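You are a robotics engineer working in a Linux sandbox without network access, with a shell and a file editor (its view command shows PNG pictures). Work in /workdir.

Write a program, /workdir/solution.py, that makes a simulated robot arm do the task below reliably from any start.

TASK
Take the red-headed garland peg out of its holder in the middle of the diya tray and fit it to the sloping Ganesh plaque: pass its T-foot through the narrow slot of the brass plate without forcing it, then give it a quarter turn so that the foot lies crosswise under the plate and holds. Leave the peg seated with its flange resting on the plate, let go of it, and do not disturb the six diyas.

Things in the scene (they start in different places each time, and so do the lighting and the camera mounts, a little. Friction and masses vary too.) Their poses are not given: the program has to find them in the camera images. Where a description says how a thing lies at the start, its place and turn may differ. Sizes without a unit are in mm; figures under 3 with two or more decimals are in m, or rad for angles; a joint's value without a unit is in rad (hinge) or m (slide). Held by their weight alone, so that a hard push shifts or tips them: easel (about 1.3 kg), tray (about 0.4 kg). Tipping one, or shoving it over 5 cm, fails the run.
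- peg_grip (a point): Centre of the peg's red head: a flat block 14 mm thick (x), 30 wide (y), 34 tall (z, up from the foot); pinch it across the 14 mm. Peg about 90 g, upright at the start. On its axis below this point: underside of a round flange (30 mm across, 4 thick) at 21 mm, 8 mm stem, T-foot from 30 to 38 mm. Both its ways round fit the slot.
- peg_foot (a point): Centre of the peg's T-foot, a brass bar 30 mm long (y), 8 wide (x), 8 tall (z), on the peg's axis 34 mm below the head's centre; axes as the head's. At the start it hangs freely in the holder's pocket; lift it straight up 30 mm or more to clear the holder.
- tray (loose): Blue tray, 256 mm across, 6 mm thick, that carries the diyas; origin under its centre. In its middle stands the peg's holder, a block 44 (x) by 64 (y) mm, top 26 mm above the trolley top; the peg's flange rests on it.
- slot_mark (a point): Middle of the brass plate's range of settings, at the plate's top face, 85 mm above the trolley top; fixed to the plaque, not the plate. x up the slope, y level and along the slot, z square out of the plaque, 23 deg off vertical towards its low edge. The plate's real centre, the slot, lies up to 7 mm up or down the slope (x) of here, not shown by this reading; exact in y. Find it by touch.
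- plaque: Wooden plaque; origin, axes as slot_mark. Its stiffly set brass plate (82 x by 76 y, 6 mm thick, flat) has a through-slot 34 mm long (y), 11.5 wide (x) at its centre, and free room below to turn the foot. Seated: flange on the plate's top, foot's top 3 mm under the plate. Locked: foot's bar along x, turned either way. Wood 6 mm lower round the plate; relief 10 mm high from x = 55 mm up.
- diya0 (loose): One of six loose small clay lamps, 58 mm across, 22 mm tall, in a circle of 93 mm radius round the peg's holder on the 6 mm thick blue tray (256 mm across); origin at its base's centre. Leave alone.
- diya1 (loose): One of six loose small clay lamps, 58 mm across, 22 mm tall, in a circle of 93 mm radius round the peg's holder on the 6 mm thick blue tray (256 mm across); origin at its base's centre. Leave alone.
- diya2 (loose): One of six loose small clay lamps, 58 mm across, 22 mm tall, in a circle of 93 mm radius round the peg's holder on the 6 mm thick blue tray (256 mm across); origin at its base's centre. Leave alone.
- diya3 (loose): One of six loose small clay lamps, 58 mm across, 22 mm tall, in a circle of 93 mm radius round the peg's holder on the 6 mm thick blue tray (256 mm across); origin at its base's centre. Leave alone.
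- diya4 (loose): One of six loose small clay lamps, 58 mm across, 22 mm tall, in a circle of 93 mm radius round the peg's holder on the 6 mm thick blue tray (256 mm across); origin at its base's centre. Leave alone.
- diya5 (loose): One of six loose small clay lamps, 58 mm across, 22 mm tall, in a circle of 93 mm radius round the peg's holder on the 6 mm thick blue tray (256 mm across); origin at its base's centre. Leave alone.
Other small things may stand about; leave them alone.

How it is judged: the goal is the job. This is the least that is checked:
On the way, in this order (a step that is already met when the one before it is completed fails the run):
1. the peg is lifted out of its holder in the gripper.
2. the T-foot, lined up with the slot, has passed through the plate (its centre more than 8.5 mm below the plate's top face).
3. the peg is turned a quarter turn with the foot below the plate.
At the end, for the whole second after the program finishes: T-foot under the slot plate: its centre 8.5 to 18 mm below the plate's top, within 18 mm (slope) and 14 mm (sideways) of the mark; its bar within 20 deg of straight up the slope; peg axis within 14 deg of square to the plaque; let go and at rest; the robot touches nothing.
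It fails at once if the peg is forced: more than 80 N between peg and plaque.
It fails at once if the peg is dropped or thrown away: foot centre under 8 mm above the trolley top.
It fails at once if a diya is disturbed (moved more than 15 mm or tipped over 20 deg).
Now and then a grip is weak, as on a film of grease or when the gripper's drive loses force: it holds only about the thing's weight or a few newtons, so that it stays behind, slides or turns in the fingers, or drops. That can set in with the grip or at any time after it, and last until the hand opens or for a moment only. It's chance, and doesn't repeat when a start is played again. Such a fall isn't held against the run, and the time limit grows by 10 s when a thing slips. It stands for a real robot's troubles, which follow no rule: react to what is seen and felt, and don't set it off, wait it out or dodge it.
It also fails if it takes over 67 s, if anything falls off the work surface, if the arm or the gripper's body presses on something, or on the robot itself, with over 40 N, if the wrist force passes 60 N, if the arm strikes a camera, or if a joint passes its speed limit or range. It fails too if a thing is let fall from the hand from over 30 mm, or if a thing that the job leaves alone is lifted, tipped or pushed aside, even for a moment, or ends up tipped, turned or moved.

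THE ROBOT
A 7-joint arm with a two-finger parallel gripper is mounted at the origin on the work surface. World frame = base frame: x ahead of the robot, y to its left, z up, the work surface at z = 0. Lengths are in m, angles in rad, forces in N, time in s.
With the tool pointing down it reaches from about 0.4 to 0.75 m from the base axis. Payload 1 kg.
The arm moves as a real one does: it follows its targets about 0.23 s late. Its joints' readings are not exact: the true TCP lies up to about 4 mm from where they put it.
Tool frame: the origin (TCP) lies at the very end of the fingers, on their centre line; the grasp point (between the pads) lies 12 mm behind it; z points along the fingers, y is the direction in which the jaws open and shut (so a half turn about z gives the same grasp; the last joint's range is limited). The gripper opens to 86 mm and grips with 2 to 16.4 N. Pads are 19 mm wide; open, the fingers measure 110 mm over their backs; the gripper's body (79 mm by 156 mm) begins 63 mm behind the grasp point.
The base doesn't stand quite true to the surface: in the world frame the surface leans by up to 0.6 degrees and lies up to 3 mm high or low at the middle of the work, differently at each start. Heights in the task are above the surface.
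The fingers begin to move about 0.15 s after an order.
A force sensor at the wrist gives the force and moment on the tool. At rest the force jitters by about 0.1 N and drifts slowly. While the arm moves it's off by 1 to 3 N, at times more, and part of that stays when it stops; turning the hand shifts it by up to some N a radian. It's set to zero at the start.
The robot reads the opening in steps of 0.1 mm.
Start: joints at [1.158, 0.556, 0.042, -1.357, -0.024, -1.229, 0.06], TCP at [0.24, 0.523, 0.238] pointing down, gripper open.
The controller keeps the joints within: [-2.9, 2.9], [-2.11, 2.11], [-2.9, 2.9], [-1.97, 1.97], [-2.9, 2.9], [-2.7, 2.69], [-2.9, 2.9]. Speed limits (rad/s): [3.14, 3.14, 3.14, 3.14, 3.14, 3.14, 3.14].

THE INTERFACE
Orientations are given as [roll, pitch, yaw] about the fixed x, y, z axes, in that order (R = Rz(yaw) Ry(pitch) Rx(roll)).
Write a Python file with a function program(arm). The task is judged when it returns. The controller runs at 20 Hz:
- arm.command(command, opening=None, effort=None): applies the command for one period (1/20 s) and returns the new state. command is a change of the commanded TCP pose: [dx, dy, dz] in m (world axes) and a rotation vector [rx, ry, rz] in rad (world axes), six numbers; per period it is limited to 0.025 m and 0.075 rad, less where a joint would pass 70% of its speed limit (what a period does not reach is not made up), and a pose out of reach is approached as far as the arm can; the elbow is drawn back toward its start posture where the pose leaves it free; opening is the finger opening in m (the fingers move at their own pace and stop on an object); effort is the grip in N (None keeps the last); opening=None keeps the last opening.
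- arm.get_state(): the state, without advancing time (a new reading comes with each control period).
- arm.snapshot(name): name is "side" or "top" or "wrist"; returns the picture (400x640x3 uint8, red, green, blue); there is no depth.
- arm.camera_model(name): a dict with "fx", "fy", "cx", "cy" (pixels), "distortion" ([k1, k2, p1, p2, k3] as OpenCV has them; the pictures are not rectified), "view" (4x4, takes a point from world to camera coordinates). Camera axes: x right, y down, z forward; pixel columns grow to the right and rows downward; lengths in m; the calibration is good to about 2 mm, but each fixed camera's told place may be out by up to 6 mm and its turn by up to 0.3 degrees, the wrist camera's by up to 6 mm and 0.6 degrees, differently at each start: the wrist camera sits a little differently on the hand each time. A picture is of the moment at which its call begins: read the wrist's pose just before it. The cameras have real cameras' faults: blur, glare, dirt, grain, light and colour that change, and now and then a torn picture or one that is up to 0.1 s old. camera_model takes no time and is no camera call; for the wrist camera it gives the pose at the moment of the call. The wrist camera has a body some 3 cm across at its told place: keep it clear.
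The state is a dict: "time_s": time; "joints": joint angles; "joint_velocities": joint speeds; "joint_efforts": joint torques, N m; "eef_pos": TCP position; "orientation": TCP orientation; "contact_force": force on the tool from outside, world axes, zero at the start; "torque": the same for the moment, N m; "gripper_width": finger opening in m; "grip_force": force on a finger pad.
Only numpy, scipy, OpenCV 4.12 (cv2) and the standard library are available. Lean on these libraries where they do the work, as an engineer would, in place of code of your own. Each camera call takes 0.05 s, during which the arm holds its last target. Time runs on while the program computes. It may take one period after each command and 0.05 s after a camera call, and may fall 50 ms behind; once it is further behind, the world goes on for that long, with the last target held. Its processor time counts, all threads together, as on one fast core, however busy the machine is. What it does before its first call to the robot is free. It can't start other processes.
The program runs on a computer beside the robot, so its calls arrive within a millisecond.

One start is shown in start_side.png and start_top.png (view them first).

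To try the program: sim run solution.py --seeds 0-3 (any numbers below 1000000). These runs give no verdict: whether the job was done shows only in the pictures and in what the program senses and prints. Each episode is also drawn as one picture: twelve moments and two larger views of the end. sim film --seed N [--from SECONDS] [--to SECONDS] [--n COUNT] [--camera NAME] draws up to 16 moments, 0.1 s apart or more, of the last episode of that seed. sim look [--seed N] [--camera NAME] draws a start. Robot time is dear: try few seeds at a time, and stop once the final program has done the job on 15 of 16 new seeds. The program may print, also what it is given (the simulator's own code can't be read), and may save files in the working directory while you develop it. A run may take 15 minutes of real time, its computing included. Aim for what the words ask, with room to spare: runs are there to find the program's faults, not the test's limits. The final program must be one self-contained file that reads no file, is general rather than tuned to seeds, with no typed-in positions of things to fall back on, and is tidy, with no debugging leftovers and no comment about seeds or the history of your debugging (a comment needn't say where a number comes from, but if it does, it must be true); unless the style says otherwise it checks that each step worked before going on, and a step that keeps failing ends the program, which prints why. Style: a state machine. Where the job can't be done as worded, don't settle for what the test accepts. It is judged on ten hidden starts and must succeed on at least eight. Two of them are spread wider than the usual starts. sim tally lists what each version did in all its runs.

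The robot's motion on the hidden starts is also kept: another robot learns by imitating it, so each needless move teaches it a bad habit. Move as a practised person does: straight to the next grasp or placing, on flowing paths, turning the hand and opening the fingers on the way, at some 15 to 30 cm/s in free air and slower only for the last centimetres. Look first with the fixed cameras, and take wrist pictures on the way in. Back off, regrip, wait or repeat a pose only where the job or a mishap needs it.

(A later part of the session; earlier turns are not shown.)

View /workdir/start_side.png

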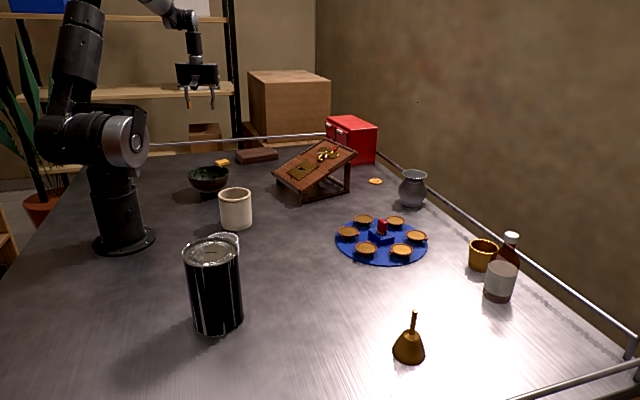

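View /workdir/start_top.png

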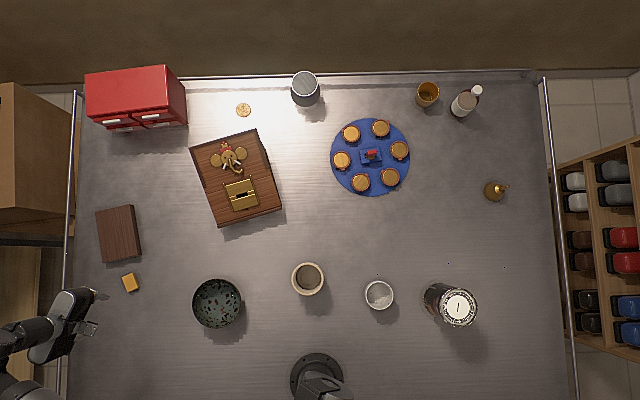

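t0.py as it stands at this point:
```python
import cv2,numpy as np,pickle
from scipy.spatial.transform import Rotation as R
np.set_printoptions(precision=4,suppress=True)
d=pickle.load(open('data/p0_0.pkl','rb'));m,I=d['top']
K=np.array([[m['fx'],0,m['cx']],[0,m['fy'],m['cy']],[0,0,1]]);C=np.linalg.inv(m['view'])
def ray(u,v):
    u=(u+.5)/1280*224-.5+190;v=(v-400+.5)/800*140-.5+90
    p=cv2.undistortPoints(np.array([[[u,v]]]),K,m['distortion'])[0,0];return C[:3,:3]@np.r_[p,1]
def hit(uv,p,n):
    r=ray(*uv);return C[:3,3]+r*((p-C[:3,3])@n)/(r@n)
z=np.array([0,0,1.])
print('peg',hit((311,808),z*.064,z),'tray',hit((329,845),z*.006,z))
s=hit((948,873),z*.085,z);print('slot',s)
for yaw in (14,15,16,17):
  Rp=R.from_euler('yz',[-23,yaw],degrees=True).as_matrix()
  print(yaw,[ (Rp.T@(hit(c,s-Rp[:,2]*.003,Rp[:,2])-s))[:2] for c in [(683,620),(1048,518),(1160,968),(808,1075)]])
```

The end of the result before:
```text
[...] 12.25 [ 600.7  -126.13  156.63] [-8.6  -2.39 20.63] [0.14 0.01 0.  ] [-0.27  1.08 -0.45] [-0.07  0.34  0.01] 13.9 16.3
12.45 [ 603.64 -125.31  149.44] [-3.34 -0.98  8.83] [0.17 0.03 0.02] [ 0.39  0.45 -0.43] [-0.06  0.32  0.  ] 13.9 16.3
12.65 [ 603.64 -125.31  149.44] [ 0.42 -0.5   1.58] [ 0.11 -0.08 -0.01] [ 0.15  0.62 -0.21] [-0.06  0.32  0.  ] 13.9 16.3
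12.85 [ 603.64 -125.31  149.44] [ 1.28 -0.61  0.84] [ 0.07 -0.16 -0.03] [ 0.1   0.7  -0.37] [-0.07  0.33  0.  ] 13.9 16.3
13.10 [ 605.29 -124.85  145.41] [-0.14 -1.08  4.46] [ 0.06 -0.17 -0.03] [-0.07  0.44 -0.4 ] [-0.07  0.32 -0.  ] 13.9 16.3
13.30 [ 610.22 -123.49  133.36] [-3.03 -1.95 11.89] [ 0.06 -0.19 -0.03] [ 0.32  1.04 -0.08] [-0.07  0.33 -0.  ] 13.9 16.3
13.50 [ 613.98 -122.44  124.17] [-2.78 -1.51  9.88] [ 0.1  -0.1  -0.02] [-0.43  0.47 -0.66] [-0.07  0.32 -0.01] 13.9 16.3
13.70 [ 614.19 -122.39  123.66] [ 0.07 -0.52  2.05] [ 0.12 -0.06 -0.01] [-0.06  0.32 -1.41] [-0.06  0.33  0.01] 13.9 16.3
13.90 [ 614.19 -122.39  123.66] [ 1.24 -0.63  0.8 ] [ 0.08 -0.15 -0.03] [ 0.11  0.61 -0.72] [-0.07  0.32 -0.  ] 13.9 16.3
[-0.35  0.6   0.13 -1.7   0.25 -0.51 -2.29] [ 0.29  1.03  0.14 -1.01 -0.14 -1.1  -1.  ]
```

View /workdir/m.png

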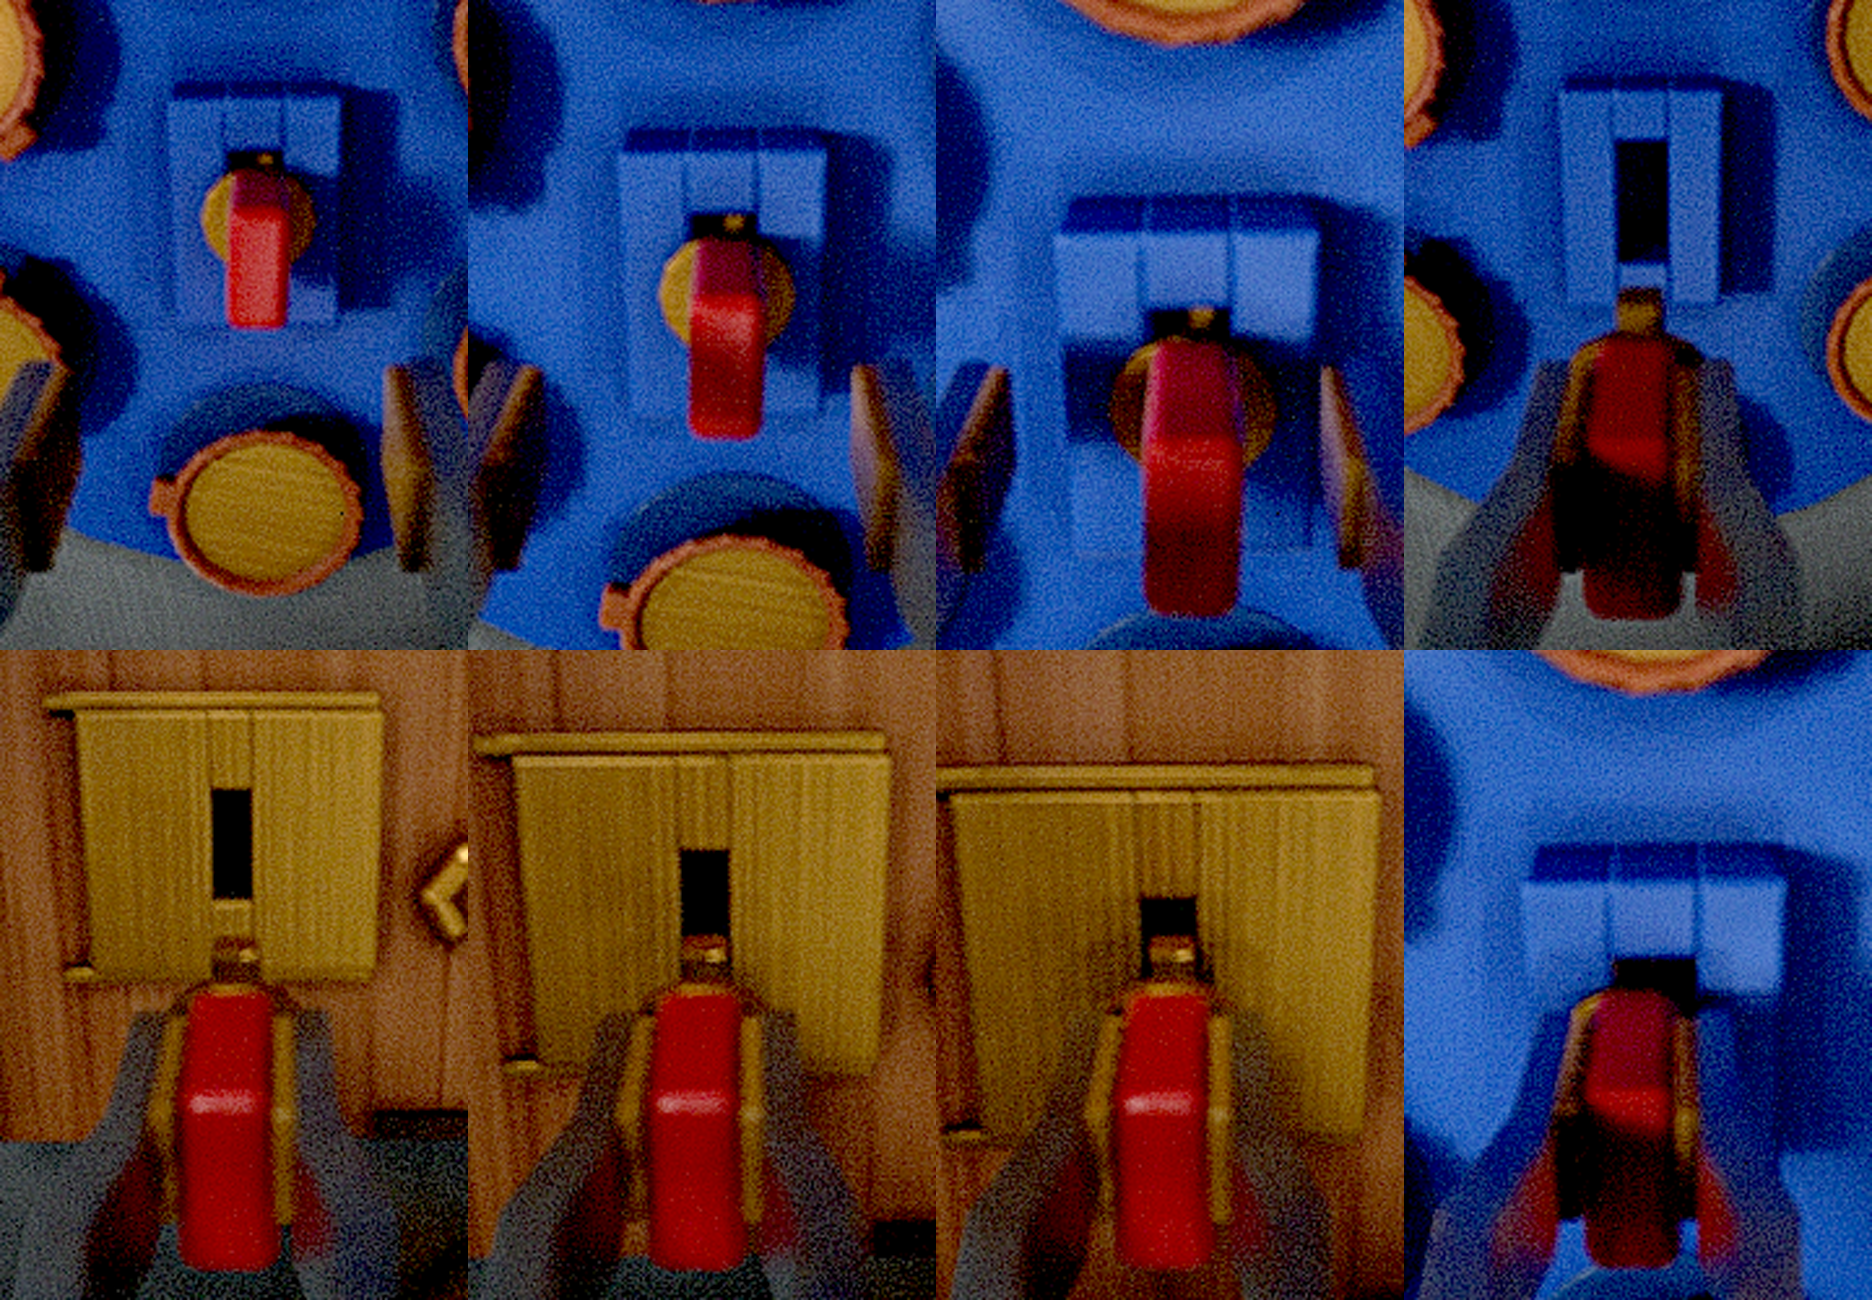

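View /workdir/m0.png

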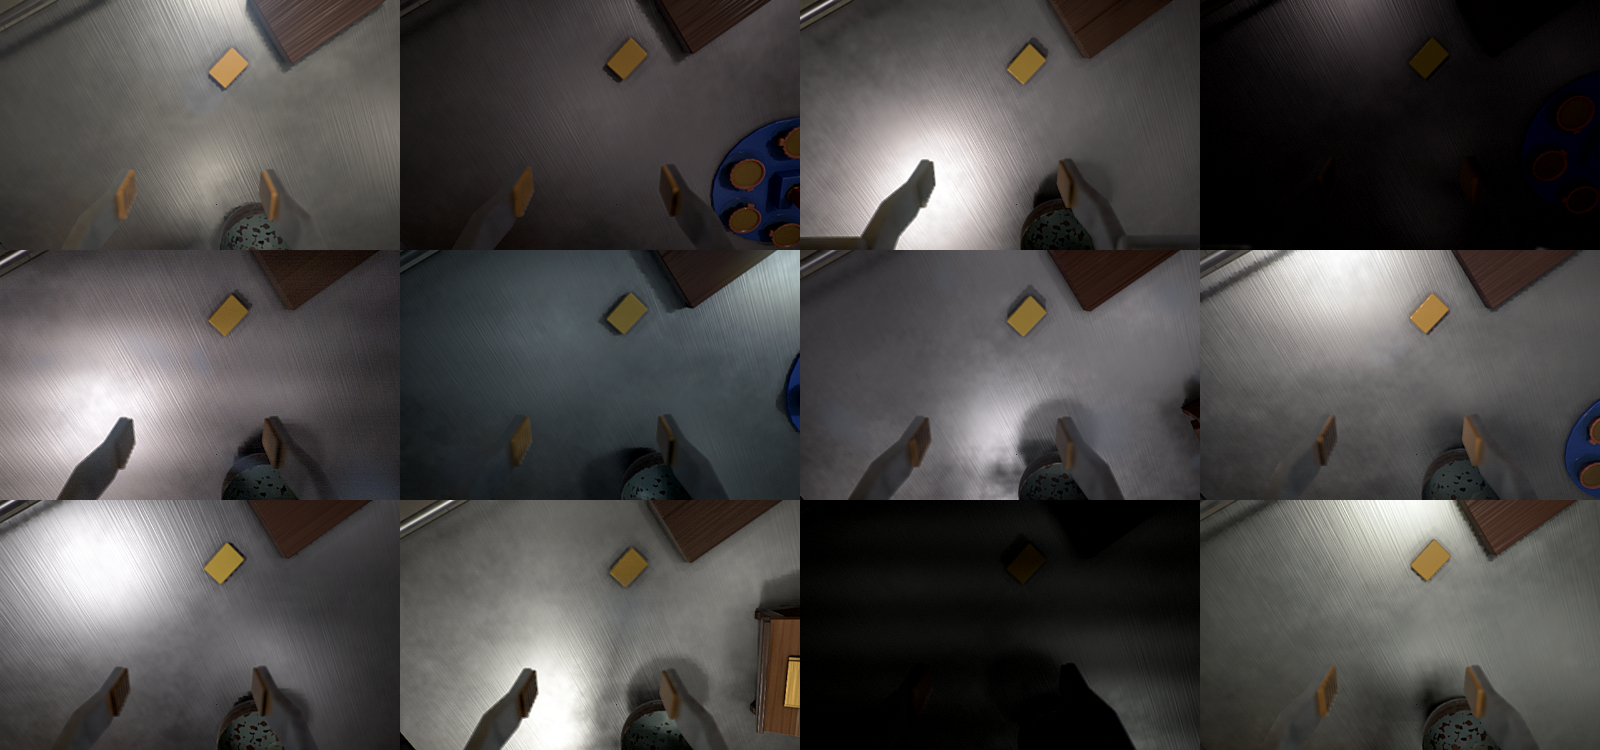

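```bash
cd /workdir; cat > vis.py <<'E'
"""Fit the garland peg to the Ganesh plaque: pick, insert, quarter turn, let go."""
import cv2
import numpy as np
from scipy.ndimage import gaussian_filter1d
from scipy.spatial.transform import Rotation

cv2.setNumThreads(1)

MM = 1e-3
X, Y, Z = np.eye(3)
SLOPE = np.radians(23)
SLOT_HEIGHT = 85 * MM
TRAY_RADIUS, TRAY_TOP = 128 * MM, 6 * MM
HEAD_HEIGHT = 47 * MM
HEAD_HALF = np.array([7, 15, 17]) * MM


def turn(rotvec):
    return Rotation.from_rotvec(rotvec).as_matrix()


def pose(position=(0, 0, 0), rotation=np.eye(3)):
    matrix = np.eye(4)
    matrix[:3, :3], matrix[:3, 3] = rotation, position
    return matrix


def apply(matrix, points):
    return np.asarray(points) @ matrix[:3, :3].T + matrix[:3, 3]


def plaque_axes(yaw):
    return turn(yaw * Z) @ turn(-SLOPE * Y)


class View:
    """A picture with its lens model and the camera's pose in some frame."""

    def __init__(self, image, model, camera=None):
        self.image = np.asarray(image, np.float32)
        self.model = model
        self.camera = np.linalg.inv(model["view"]) if camera is None else camera
        self.inverse = np.linalg.inv(self.camera)
        self.eye = self.camera[:3, 3]

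    def project(self, points):
        local = apply(self.inverse, points)
        x, y = local[..., 0] / local[..., 2], local[..., 1] / local[..., 2]
        k1, k2, p1, p2, k3 = self.model["distortion"]
        r2 = np.minimum(x * x + y * y, 1.2)
        radial = 1 + r2 * (k1 + r2 * (k2 + r2 * k3))
        u = x * radial + 2 * p1 * x * y + p2 * (r2 + 2 * x * x)
        v = y * radial + 2 * p2 * x * y + p1 * (r2 + 2 * y * y)
        m = self.model
        return np.stack([m["fx"] * u + m["cx"], m["fy"] * v + m["cy"]], -1)

    def sample(self, pixels):
        return cv2.remap(self.image, pixels.astype(np.float32), None, cv2.INTER_LINEAR,
                         borderMode=cv2.BORDER_REPLICATE)

    def rectify(self, frame, half_x, half_y, step):
        """The picture laid on the frame's xy plane, and the 3-D point of each cell."""
        x, y = np.mgrid[-half_x:half_x + step / 2:step, -half_y:half_y + step / 2:step]
        points = apply(frame, np.stack([x, y, 0 * x], -1))
        return self.sample(self.project(points)), points

    def at_height(self, point, height):
        ray = point - self.eye
        return self.eye + ray * (height - self.eye[2]) / ray[2]
E
cat > kin.py <<'E'
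import numpy as np,pickle
from vis import *
from scipy.optimize import least_squares
np.set_printoptions(precision=3,suppress=True,linewidth=200)
log,pics=pickle.load(open('data/p1.pkl','rb'))
import itertools
def fk(q,L,sg):
    T=np.eye(4)
    for i in range(7):
        T=T@pose((0,0,0),turn((Z if i%2==0 else Y)*q[i]*sg[i]))
        if i%2==0: T=T@pose((L[4+i//2] ,0,L[i//2]))
    return T
S=[l[2] for l in log[::12]]
best=[]
for s3,s5 in itertools.product((1,-1),repeat=2):
    sg=[1,1,s3,-1,s5,-1,1]
    r=least_squares(lambda L:np.r_[np.concatenate([fk(s['joints'],L,sg)[:3,3]-s['eef_pos'] for s in S]),L[4:]*.1],[.3,.3,.3,.3,0,0,0,0])
    best.append((r.cost,sg,r.x))
c,sg,L=min(best,key=lambda b:b[0]);print(c,sg,L)
s=S[0];Rt=fk(s['joints'],L,sg)[:3,:3].T@Rotation.from_euler('xyz',s['orientation']).as_matrix();print(Rt)
def ik(p,R):
    def f(q):
        T=fk(q,L,sg);return np.r_[T[:3,3]-p,Rotation.from_matrix(T[:3,:3]@Rt@R.T).as_rotvec(),(q[2]-.1)*.01]
    return least_squares(f,S[-1]['joints']).x
for x,y,yaw in [(.63,-.118,15),(.55,.15,0),(.5,.15,15),(.46,.15,15),(.5,-.2,20),(.55,-.2,20),(.55,-.15,20),(.6,-.2,20),(.5,.2,-20)]:
  for h in (.012,.08):
    R=plaque_axes(np.radians(yaw));print(x,y,yaw,h,ik(np.array([x,y,.085])+R[:,2]*h,R@turn(Z*np.pi/2)@turn(X*np.pi)))
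E
python3 kin.py
```

```text
0.000982341220691241 [1, 1, 1, -1, 1, -1, 1] [ 0.25   0.454  0.37   0.256  0.015 -0.001  0.026  0.025]
[[-1.  0.  0.]
 [-0. -1.  0.]
 [ 0.  0.  1.]]
0.63 -0.118 15 0.012 [-0.31   0.659  0.1   -1.698  0.299 -0.45  -2.322]
0.63 -0.118 15 0.08 [-0.336  0.521  0.1   -1.727  0.276 -0.562 -2.3  ]
0.55 0.15 0 0.012 [ 0.332  0.573  0.1   -1.884 -0.605 -0.374 -0.633]
0.55 0.15 0 0.08 [ 0.344  0.421  0.1   -1.905 -0.446 -0.489 -0.782]
0.5 0.15 15 0.012 [ 0.309  0.493  0.1   -2.049 -0.449 -0.223 -1.025]
0.5 0.15 15 0.08 [ 0.299  0.321  0.1   -2.067 -0.228 -0.365 -1.247]
0.46 0.15 15 0.012 [ 0.359  0.445  0.1   -2.161 -0.676 -0.181 -0.746]
0.46 0.15 15 0.08 [ 0.343  0.259  0.1   -2.165 -0.285 -0.335 -1.147]
0.5 -0.2 20 0.012 [-0.603  0.534  0.1   -1.976  0.622 -0.444 -2.985]
0.5 -0.2 20 0.08 [-0.648  0.385  0.1   -1.973  0.509 -0.593 -2.878]
0.55 -0.2 20 0.012 [-0.545  0.595  0.1   -1.842  0.521 -0.483 -2.827]
0.55 -0.2 20 0.08 [-0.585  0.456  0.1   -1.848  0.45  -0.616 -2.761]
0.55 -0.15 20 0.012 [-0.452  0.568  0.1   -1.9    0.529 -0.422 -2.753]
0.55 -0.15 20 0.08 [-0.489  0.421  0.1   -1.909  0.443 -0.56  -2.672]
0.6 -0.2 20 0.012 [-0.495  0.66   0.1   -1.699  0.434 -0.533 -2.692]
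0.6 -0.2 20 0.08 [-0.531  0.53   0.1   -1.714  0.392 -0.652 -2.655]
0.5 0.2 -20 0.012 [ 0.528  0.583  0.1   -1.871 -0.745 -0.578 -0.007]
0.5 0.2 -20 0.08 [ 0.566  0.447  0.1   -1.866 -0.611 -0.699 -0.122]
```

```bash
cd /workdir; cat >> vis.py <<'E'


# ---------------------------------------------------------------- edge fitting

def line(start, end, pieces):
    """An edge as short pieces of five points each: array (pieces, 5, 3)."""
    share = (np.arange(pieces * 5) + 0.5)[:, None] / (pieces * 5)
    return ((1 - share) * np.array(start) + share * np.array(end)).reshape(pieces, 5, 3) * MM


def rectangle(x0, x1, half_y, z, pieces):
    corners = [(x0, -half_y, z), (x1, -half_y, z), (x1, half_y, z), (x0, half_y, z)]
    return np.concatenate([line(corners[i - 1], corners[i], pieces) for i in range(4)])


def circle(radius, z, pieces):
    angle = np.linspace(0, 2 * np.pi, pieces * 5, endpoint=False)
    ring = np.stack([radius * np.cos(angle), radius * np.sin(angle), z + 0 * angle], -1)
    return ring.reshape(pieces, 5, 3) * MM


PLAQUE_OUTLINE = rectangle(-80, 170, 100, -4, 8)
PLATE_OUTLINE = rectangle(-41, 41, 38, 0, 4)


def moved(frame, step):
    """The frame shifted by step[:3] and turned about its origin by step[3:]."""
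    return pose(frame[:3, 3] + step[:3], turn(step[3:]) @ frame[:3, :3])


def edge_response(view, points, reach):
    """Colour contrast across each edge piece, at offsets of up to `reach` pixels."""
    pixels = view.project(points)
    along = pixels[:, -1] - pixels[:, 0]
    normal = along[:, ::-1] * [1, -1] / np.linalg.norm(along, axis=1, keepdims=True)
    offsets = np.arange(-reach - 2, reach + 2.1, 0.5)
    grid = pixels[:, :, None] + offsets[:, None] * normal[:, None, None]
    profile = view.sample(grid.reshape(-1, len(offsets), 2))
    profile = profile.reshape(len(points), 5, len(offsets), -1).mean(1)
    response = np.linalg.norm(gaussian_filter1d(profile, 1.4, axis=1, order=1), axis=-1)
    inside = np.all((pixels > 3) & (pixels < np.array(view.image.shape[1::-1]) - 4), (1, 2))
    return offsets[4:-4], response[:, 4:-4] * inside[:, None], normal


def fit_edges(view, edges, frame, sigma, reaches):
    """Move `frame` until its `edges` lie on those of the picture.

    sigma: prior spread of the six pose steps (0 holds one fixed).
    Returns the frame and the share of the edge pieces that agree with it.
    """
    sigma = np.asarray(sigma, float)
    steps = np.diag(sigma)[sigma > 0]
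    total = np.zeros(len(steps))
    for reach in reaches:
        now = moved(frame, total @ steps)
        offsets, response, normal = edge_response(view, apply(now, edges), reach)
        rows = np.arange(len(edges))
        peak = 1 + np.argmax((response * np.exp(-0.5 * (offsets / reach) ** 2))[:, 1:-1], 1)
        left, top, right = (response[rows, peak + k] for k in (-1, 0, 1))
        found = (top >= left) & (top >= right) & (top > 0)
        shift = offsets[peak] + found * 0.25 * (right - left) / (2 * top - left - right + 1e-6)
        strength = found * np.minimum(top / (np.median(top) + 1e-6), 1)
        base = view.project(apply(now, edges[:, 2]))
        jacobian = np.stack([
            ((view.project(apply(moved(now, 0.01 * s), edges[:, 2])) - base) * normal).sum(1) * 100
            for s in steps], 1)
        change = np.zeros(len(steps))
        for scale in np.geomspace(reach, 0.6, 6):
            weight = strength / (1 + ((shift - jacobian @ change) / scale) ** 2) ** 2 / 0.5
            weighted = jacobian.T * weight
            change = np.linalg.solve(weighted @ jacobian + np.eye(len(steps)), weighted @ shift - total)
        total += change
    agree = found & (np.abs(shift - jacobian @ change) < 1)
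    return moved(frame, total @ steps), agree.mean()


# ---------------------------------------------------------------- overhead survey

def best_match(picture, kernel):
    response = cv2.filter2D(picture, -1, kernel.astype(np.float32), borderType=cv2.BORDER_CONSTANT)
    _, score, _, (column, row) = cv2.minMaxLoc(response)
    return score, (row, column)


def contrast_kernel(inside, outer):
    ring = outer & ~inside
    return inside / inside.sum() - ring / ring.sum()


def box_kernel(half_x, half_y, margin, yaw, step):
    size = int(np.hypot(half_x + margin, half_y + margin) / step)
    u, v = np.mgrid[-size:size + 1, -size:size + 1] * step
    x, y = np.abs(u * np.cos(yaw) + v * np.sin(yaw)), np.abs(v * np.cos(yaw) - u * np.sin(yaw))
    return contrast_kernel((x < half_x) & (y < half_y), (x < half_x + margin) & (y < half_y + margin))


def redness(image):
    red, green, blue = cv2.split(image)
    return (red - np.maximum(1.5 * green, blue)) / (red + 0.15 * image.mean() + 1)


def survey(view):
    """Rough poses of the tray, the peg's head and the slot from the overhead picture."""
    step = 5 * MM
    flat, points = view.rectify(pose([0.6, 0, SLOT_HEIGHT]), 0.42, 0.62, step)
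    red, _, blue = cv2.split(flat)
    warmth = (red - blue) / (red + blue + 10)
    warmth -= np.median(warmth)

    radius = np.hypot(*np.mgrid[-30:31, -30:31]) * step
    rim = TRAY_RADIUS * (view.eye[2] - SLOT_HEIGHT) / view.eye[2]
    tray_score, cell = best_match(np.clip(-warmth / 0.15, 0, 1),
                                  contrast_kernel(radius < rim, radius < rim + 25 * MM))
    tray, tray_fit = fit_edges(view, circle(128, 0, 32), pose(view.at_height(points[cell], TRAY_TOP)),
                               [0.02, 0.02, 0, 0, 0, 0], (5, 2))

    patch, cells = view.rectify(pose([*tray[:2, 3], HEAD_HEIGHT + 8 * MM]), 0.04, 0.04, MM)
    patch = patch[..., 0] - patch[..., 1]
    _, cell, yaw = max((*best_match(patch, box_kernel(8 * MM, 16 * MM, 7 * MM, yaw, MM)), yaw)
                       for yaw in np.radians(np.arange(-90, 90, 7.5)))
    head = pose([*tray[:2, 3], HEAD_HEIGHT], turn(yaw * Z))

    coarse = cv2.resize(np.clip(warmth / 0.15, 0, 1)[:-1, :-1], None, fx=0.5, fy=0.5, interpolation=cv2.INTER_AREA)
    guesses = sorted(((*best_match(coarse, box_kernel(0.125, 0.103, 0.025, yaw, 2 * step)), yaw)
                      for yaw in np.radians(np.arange(-64, 65, 8))), reverse=True)
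    fits = []
    for score, (row, column), yaw in guesses[:3]:
        axes = plaque_axes(yaw)
        start = pose(points[2 * row, 2 * column] - turn(yaw * Z) @ X * 45 * MM, axes)
        fits.append(fit_edges(view, PLAQUE_OUTLINE, start, [0.02, 0.02, 0, 0, 0, 0.15], (7, 4, 2)))
    plaque, plaque_fit = max(fits, key=lambda fit: fit[1])
    return tray, head, plaque, (tray_score, tray_fit, guesses[0][0], plaque_fit)
E
cat > t2.py <<'E'
from vis import *
import pickle,time
np.set_printoptions(precision=3,suppress=True,linewidth=200)
m=pickle.load(open('data/p0_0.pkl','rb'))['top'][0]
O=[]
for s in range(100,160):
    im=cv2.imread(f'tops/{s}.png');v=View(im[...,::-1],m);t=time.process_time()
    tray,head,pl,sc=survey(v)
    print(s,'%.3f'%(time.process_time()-t),tray[:2,3],pl[:2,3],np.degrees([np.arctan2(a[1,0],a[0,0]) for a in (head,pl)]).round(),np.array(sc))
    a=v.rectify(pl@pose([.045,0,-.004]),.14,.12,.0015)[0];b=v.rectify(head@pose([0,0,.008]),.0467,.03,.0005)[0]
    O.append(np.hstack([a[:187],b[:187]])[::-1,::-1,::-1])
cv2.imwrite('m.png',np.vstack([np.hstack(O[i:i+6]) for i in range(0,60,6)]))
cv2.imwrite('m0.png',cv2.resize(np.mean(O,0),None,fx=5,fy=5))
E
python3 t2.py
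```

View /workdir/m.png

```text
100 0.089 [ 0.666 -0.246] [0.672 0.181] [ 22. -15.] [0.511 0.906 0.701 0.781]
101 0.090 [0.56  0.059] [ 0.645 -0.249] [-30.   3.] [0.477 0.531 0.647 0.719]
102 0.087 [ 0.578 -0.136] [0.536 0.219] [15. -7.] [0.567 0.781 0.845 0.844]
103 0.093 [0.498 0.251] [ 0.575 -0.094] [15. 12.] [0.492 0.531 0.755 0.625]
104 0.094 [ 0.619 -0.162] [0.637 0.173] [-22. -17.] [0.506 0.625 0.742 0.5  ]
105 0.092 [ 0.537 -0.176] [0.684 0.154] [ 0. -2.] [0.507 0.656 0.834 0.656]
106 0.090 [0.526 0.109] [ 0.547 -0.17 ] [-22.  -1.] [0.559 0.875 0.836 0.969]
107 0.083 [ 0.653 -0.203] [0.615 0.159] [22.  7.] [0.561 0.969 0.81  0.969]
108 0.088 [ 0.667 -0.136] [0.617 0.211] [15. -8.] [0.478 0.656 0.689 0.688]
109 0.088 [0.585 0.329] [ 0.574 -0.214] [-7. -9.] [0.469 0.438 0.756 0.781]
110 0.088 [0.55  0.279] [ 0.527 -0.076] [30. -0.] [0.51  0.844 0.843 0.812]
111 0.087 [ 0.549 -0.144] [0.593 0.178] [53.  5.] [0.561 0.938 0.815 0.719]
112 0.086 [ 0.589 -0.135] [0.664 0.156] [-22. -18.] [0.501 0.75  0.816 0.812]
113 0.091 [ 0.661 -0.152] [0.468 0.23 ] [-15.   3.] [0.563 0.844 0.839 0.812]
114 0.093 [0.618 0.06 ] [ 0.607 -0.217] [-15.   5.] [0.449 0.406 0.737 0.719]
115 0.094 [0.621 0.137] [ 0.669 -0.16 ] [ 0. 11.] [0.428 0.312 0.637 0.531]
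116 0.096 [ 0.495 -0.072] [0.523 0.281] [ 7. 15.] [0.437 0.5   0.831 0.75 ]
117 0.097 [ 0.571 -0.204] [0.58  0.183] [15. -4.] [0.511 0.906 0.794 0.656]
118 0.093 [0.535 0.143] [ 0.524 -0.125] [ 38. -10.] [0.498 0.781 0.839 0.844]
119 0.086 [ 0.623 -0.332] [0.553 0.194] [-30. -11.] [0.461 0.5   0.775 0.531]
120 0.074 [ 0.588 -0.25 ] [0.622 0.094] [-30.   5.] [0.526 0.875 0.782 0.906]
121 0.087 [ 0.506 -0.091] [0.59  0.251] [-22.   2.] [0.516 0.844 0.789 0.719]
122 0.094 [ 0.629 -0.272] [0.546 0.224] [-22. -10.] [0.589 0.656 0.708 0.938]
123 0.095 [0.544 0.111] [ 0.463 -0.151] [-38. -12.] [0.56  0.906 0.714 0.906]
124 0.093 [0.558 0.114] [ 0.642 -0.151] [0. 8.] [0.534 0.812 0.776 0.594]
125 0.097 [ 0.662 -0.144] [0.547 0.222] [ 38. -10.] [0.511 0.625 0.743 0.625]
126 0.095 [ 0.561 -0.19 ] [0.648 0.248] [ 7. 16.] [0.516 0.844 0.739 0.75 ]
127 0.092 [ 0.654 -0.198] [0.505 0.229] [22. 13.] [0.535 0.938 0.754 0.625]
128 0.094 [0.685 0.248] [ 0.639 -0.142] [30. -4.] [0.509 0.75  0.727 0.688]
129 0.083 [0.593 0.075] [ 0.543 -0.227] [-15.  14.] [0.531 0.875 0.646 0.938]
130 0.077 [0.661 0.084] [ 0.619 -0.244] [-15.  -6.] [0.579 0.844 0.786 0.719]
131 0.092 [ 0.526 -0.228] [0.659 0.064] [-22. -13.] [0.517 0.844 0.787 0.781]
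132 0.092 [0.612 0.31 ] [ 0.511 -0.16 ] [45. 13.] [0.39  0.875 0.849 0.688]
133 0.090 [ 0.558 -0.109] [0.575 0.202] [15.  2.] [0.579 0.844 0.805 0.812]
134 0.088 [0.636 0.185] [ 0.475 -0.236] [-7.  9.] [0.444 0.531 0.839 0.812]
135 0.080 [ 0.608 -0.221] [0.516 0.079] [-22.  16.] [0.547 0.812 0.888 0.719]
136 0.085 [ 0.702 -0.167] [0.522 0.122] [-15.  -5.] [0.473 0.656 0.774 0.906]
137 0.096 [ 0.564 -0.231] [0.637 0.046] [-15.   4.] [0.574 0.938 0.85  0.969]
138 0.096 [ 0.664 -0.129] [0.528 0.304] [-15.  15.] [0.52  0.719 0.806 0.844]
139 0.093 [ 0.622 -0.275] [0.566 0.309] [  0. -17.] [0.489 0.688 0.764 0.875]
140 0.085 [ 0.634 -0.203] [0.842 0.504] [-22.  -2.] [0.499 0.719 0.657 0.531]
141 0.093 [0.585 0.23 ] [ 0.562 -0.167] [-30. -12.] [0.525 0.719 0.794 0.688]
142 0.091 [0.581 0.093] [0.854 0.517] [ 0. -9.] [0.455 0.406 0.641 0.688]
143 0.087 [ 0.579 -0.266] [0.851 0.506] [-38.  -2.] [0.465 0.531 0.686 0.625]
144 0.092 [0.6   0.167] [ 0.577 -0.221] [ 22. -15.] [0.319 0.5   0.735 0.719]
145 0.090 [ 0.498 -0.265] [0.555 0.134] [ 15. -10.] [0.508 0.688 0.84  0.656]
146 0.090 [ 0.606 -0.299] [0.7   0.081] [-15.  -8.] [0.579 0.844 0.859 0.781]
147 0.066 [0.56  0.196] [ 0.595 -0.24 ] [-7.  1.] [0.544 1.    0.801 0.938]
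148 0.092 [0.581 0.26 ] [0.792 0.532] [-15.  -3.] [0.53  0.844 0.622 0.656]
149 0.094 [ 0.533 -0.141] [0.464 0.168] [15.  6.] [0.506 0.875 0.871 0.688]
150 0.092 [ 0.533 -0.171] [0.607 0.302] [-30.  -9.] [0.462 0.656 0.736 0.719]
151 0.091 [0.613 0.112] [ 0.509 -0.223] [45.  3.] [0.496 0.906 0.872 0.875]
152 0.095 [0.568 0.237] [ 0.702 -0.128] [0. 1.] [0.536 0.938 0.785 0.969]
153 0.081 [ 0.646 -0.171] [0.597 0.271] [ 0. 11.] [0.568 0.844 0.701 0.844]
154 0.094 [ 0.545 -0.302] [0.604 0.197] [ 22. -11.] [0.558 0.906 0.776 0.625]
155 0.098 [ 0.448 -0.063] [0.601 0.277] [15.  4.] [0.482 0.719 0.622 0.594]
156 0.095 [0.637 0.014] [ 0.526 -0.283] [ 15. -14.] [0.54  0.906 0.57  0.844]
157 0.097 [0.608 0.149] [ 0.459 -0.16 ] [ 15. -12.] [0.524 0.688 0.853 0.844]
158 0.070 [0.597 0.323] [ 0.581 -0.168] [45.  2.] [0.471 0.938 0.865 0.625]
159 0.083 [0.56  0.079] [ 0.58 -0.2 ] [15. -7.] [0.549 0.844 0.889 0.844]
[ WARN:0@7.157] global loadsave.cpp:1063 imwrite_ Unsupported depth image for selected encoder is fallbacked to CV_8U.
```

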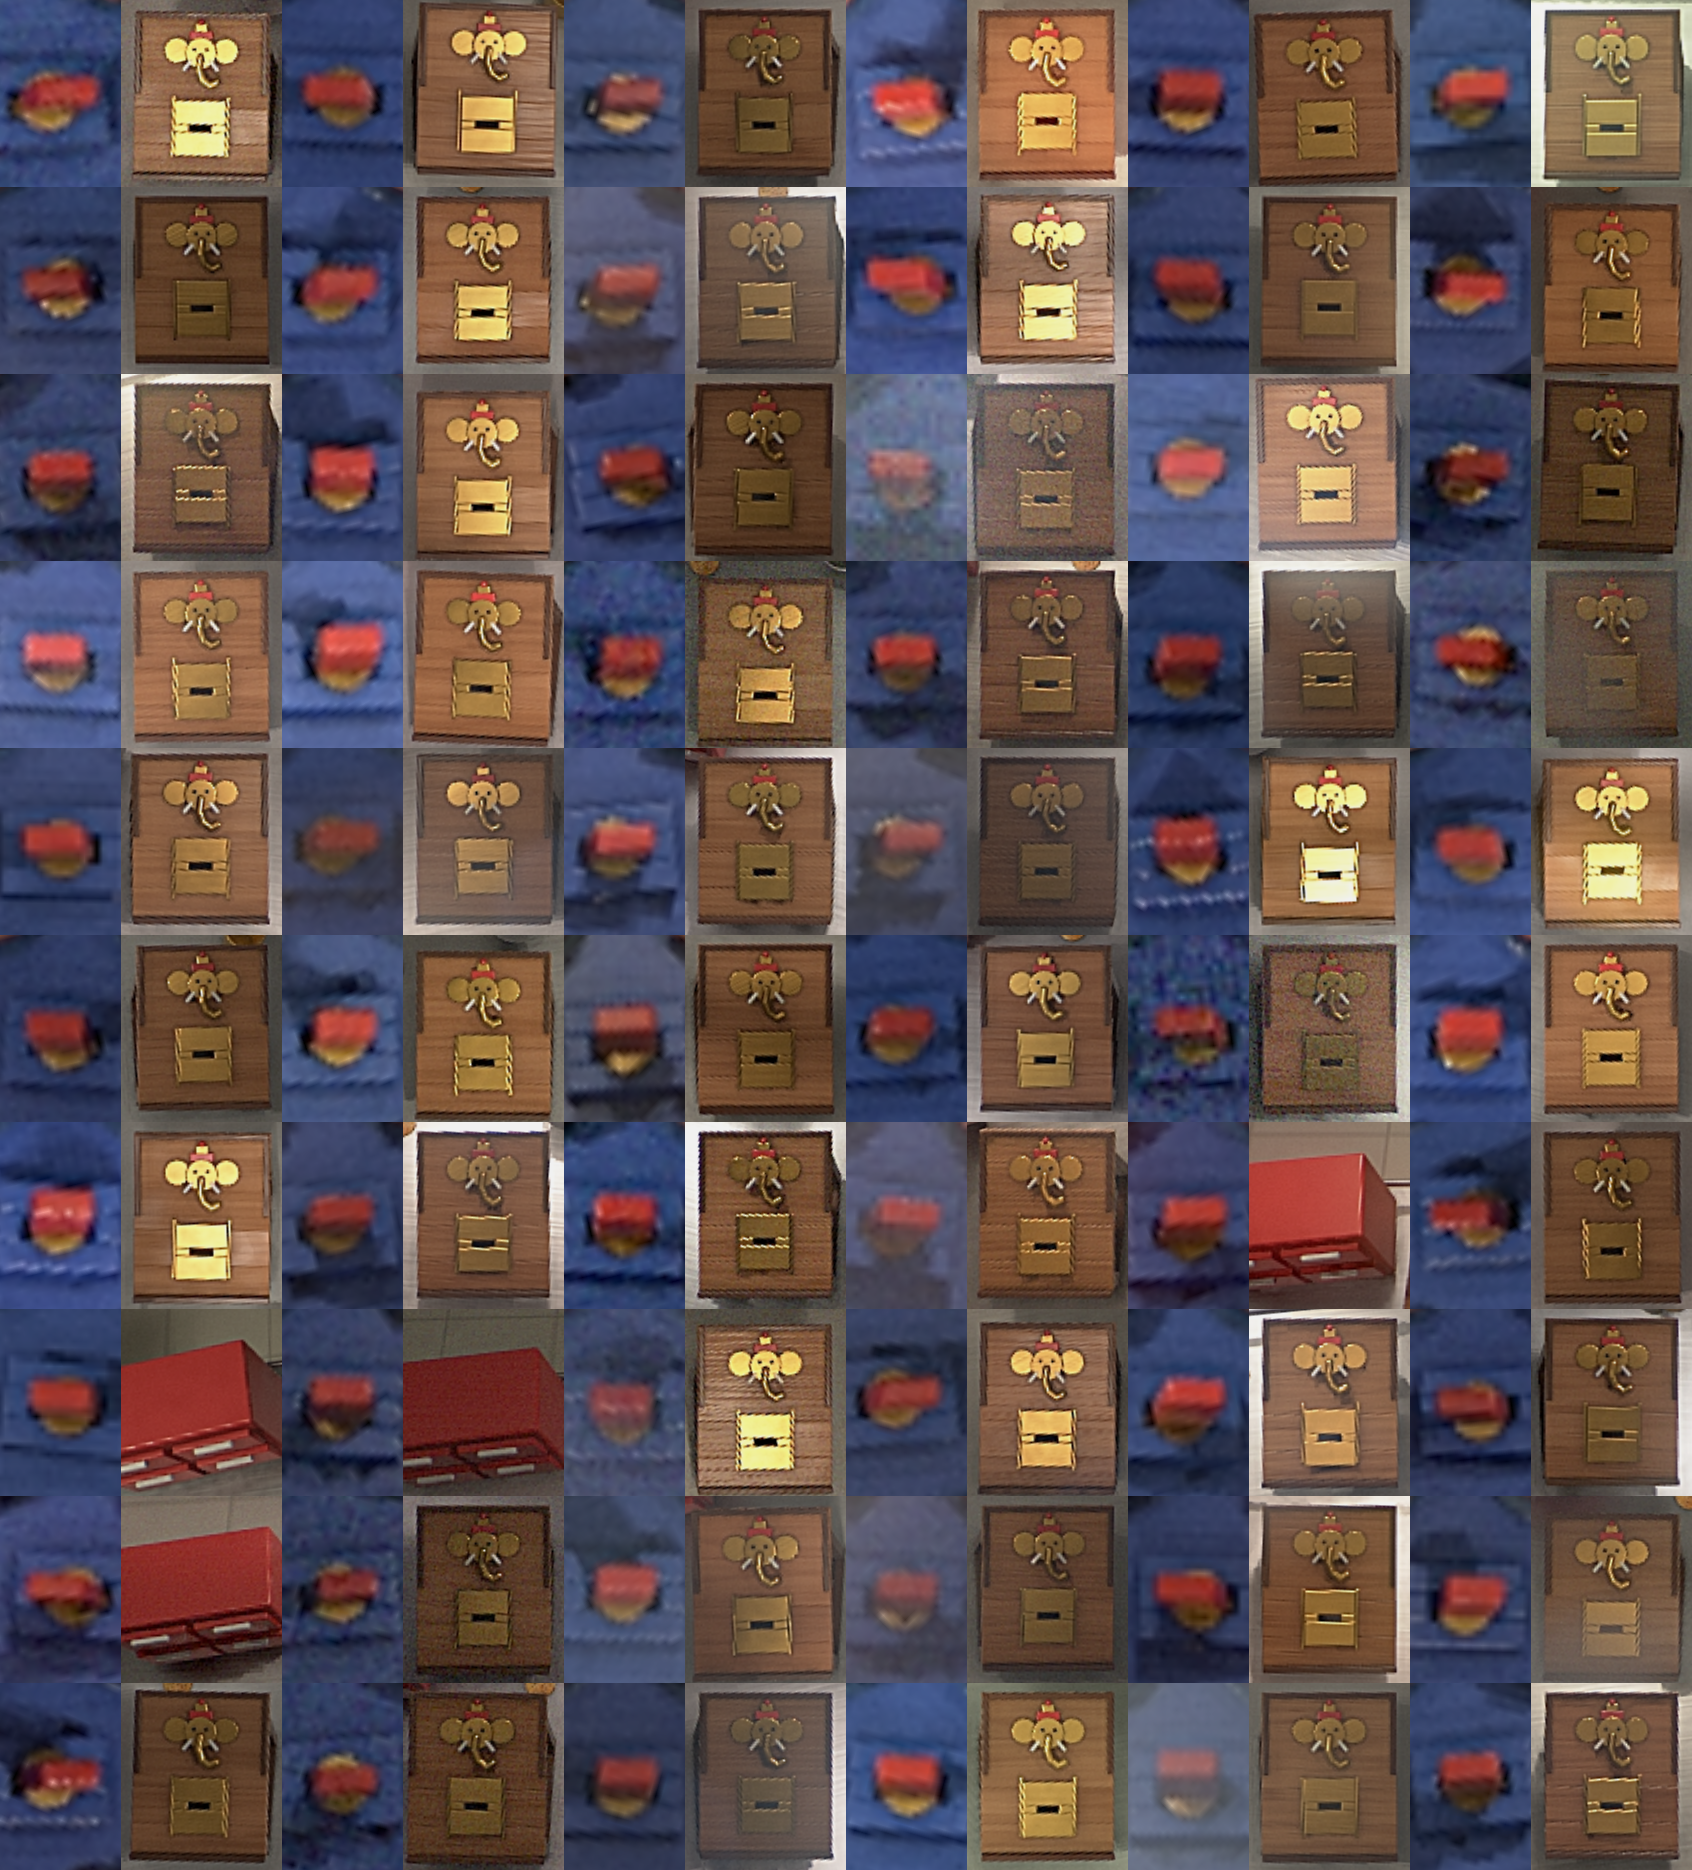

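```bash
cd /workdir; cat > t3.py <<'E'
from vis import *
import pickle
log,pics=pickle.load(open('data/p1.pkl','rb'))
def g(i):
    i=i.astype(np.float32);return (np.clip(i/np.percentile(i,99),0,1)**.7*255).astype(np.uint8)
z=lambda i:cv2.resize(g(i),None,fx=4,fy=4,interpolation=cv2.INTER_CUBIC)
rows=[]
for ss in ((2,3),(13,9)):
    rows.append(np.hstack([z(cv2.imread(f'data/w{s}.png')[250:380,a:a+100]) for s in ss for a in (150,390)]))
rows.append(np.hstack([z(pics[k][2][250:380,205:405,::-1]) for k in (3,4)]))
cv2.imwrite('m.png',np.vstack(rows))
s,m,im=pics[4];T=pose(s['eef_pos'],Rotation.from_euler('xyz',s['orientation']).as_matrix())
v=View(im,m,np.linalg.inv(T)@np.linalg.inv(m['view']));print(v.camera)
for w in (25,42.75):
  for x,zz in [(9.5,0),(5,0),(0,0),(-9.5,0),(9.5,-24),(-9.5,-24),(9.5,-35),(-9.5,-35)]:print(w,x,zz,v.project(np.array([[x,-w,zz],[x,w,zz]])*MM).round(1).tolist())
E
python3 t3.py
```

View /workdir/m.png

```text
[[ 4.12290186e-04 -9.48256780e-01 -3.17504189e-01  8.64084377e-02]
 [ 9.99999871e-01  2.96325099e-04  4.13531073e-04  4.37228314e-03]
 [-2.98049183e-04 -3.17504319e-01  9.48256779e-01 -1.44590450e-01]
 [ 0.00000000e+00  0.00000000e+00  0.00000000e+00  1.00000000e+00]]
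25 9.5 0 [[251.6, 264.8], [372.4, 264.9]]
25 5 0 [[252.3, 274.4], [372.0, 274.5]]
25 0 0 [[253.0, 284.9], [371.5, 285.0]]
25 -9.5 0 [[254.3, 304.1], [370.6, 304.3]]
25 9.5 -24 [[240.2, 296.7], [380.5, 296.9]]
25 -9.5 -24 [[243.8, 340.6], [378.0, 340.9]]
25 9.5 -35 [[233.6, 315.0], [385.2, 315.2]]
25 -9.5 -35 [[237.9, 361.4], [382.2, 361.7]]
42.75 9.5 0 [[209.1, 264.6], [415.2, 264.8]]
42.75 5 0 [[210.1, 274.2], [414.4, 274.4]]
42.75 0 0 [[211.2, 284.6], [413.4, 284.9]]
42.75 -9.5 0 [[213.3, 303.9], [411.7, 304.2]]
42.75 9.5 -24 [[190.8, 296.4], [430.2, 296.7]]
42.75 -9.5 -24 [[196.6, 340.3], [425.5, 340.7]]
42.75 9.5 -35 [[180.3, 314.6], [438.8, 315.0]]
42.75 -9.5 -35 [[187.0, 361.0], [433.3, 361.4]]
```

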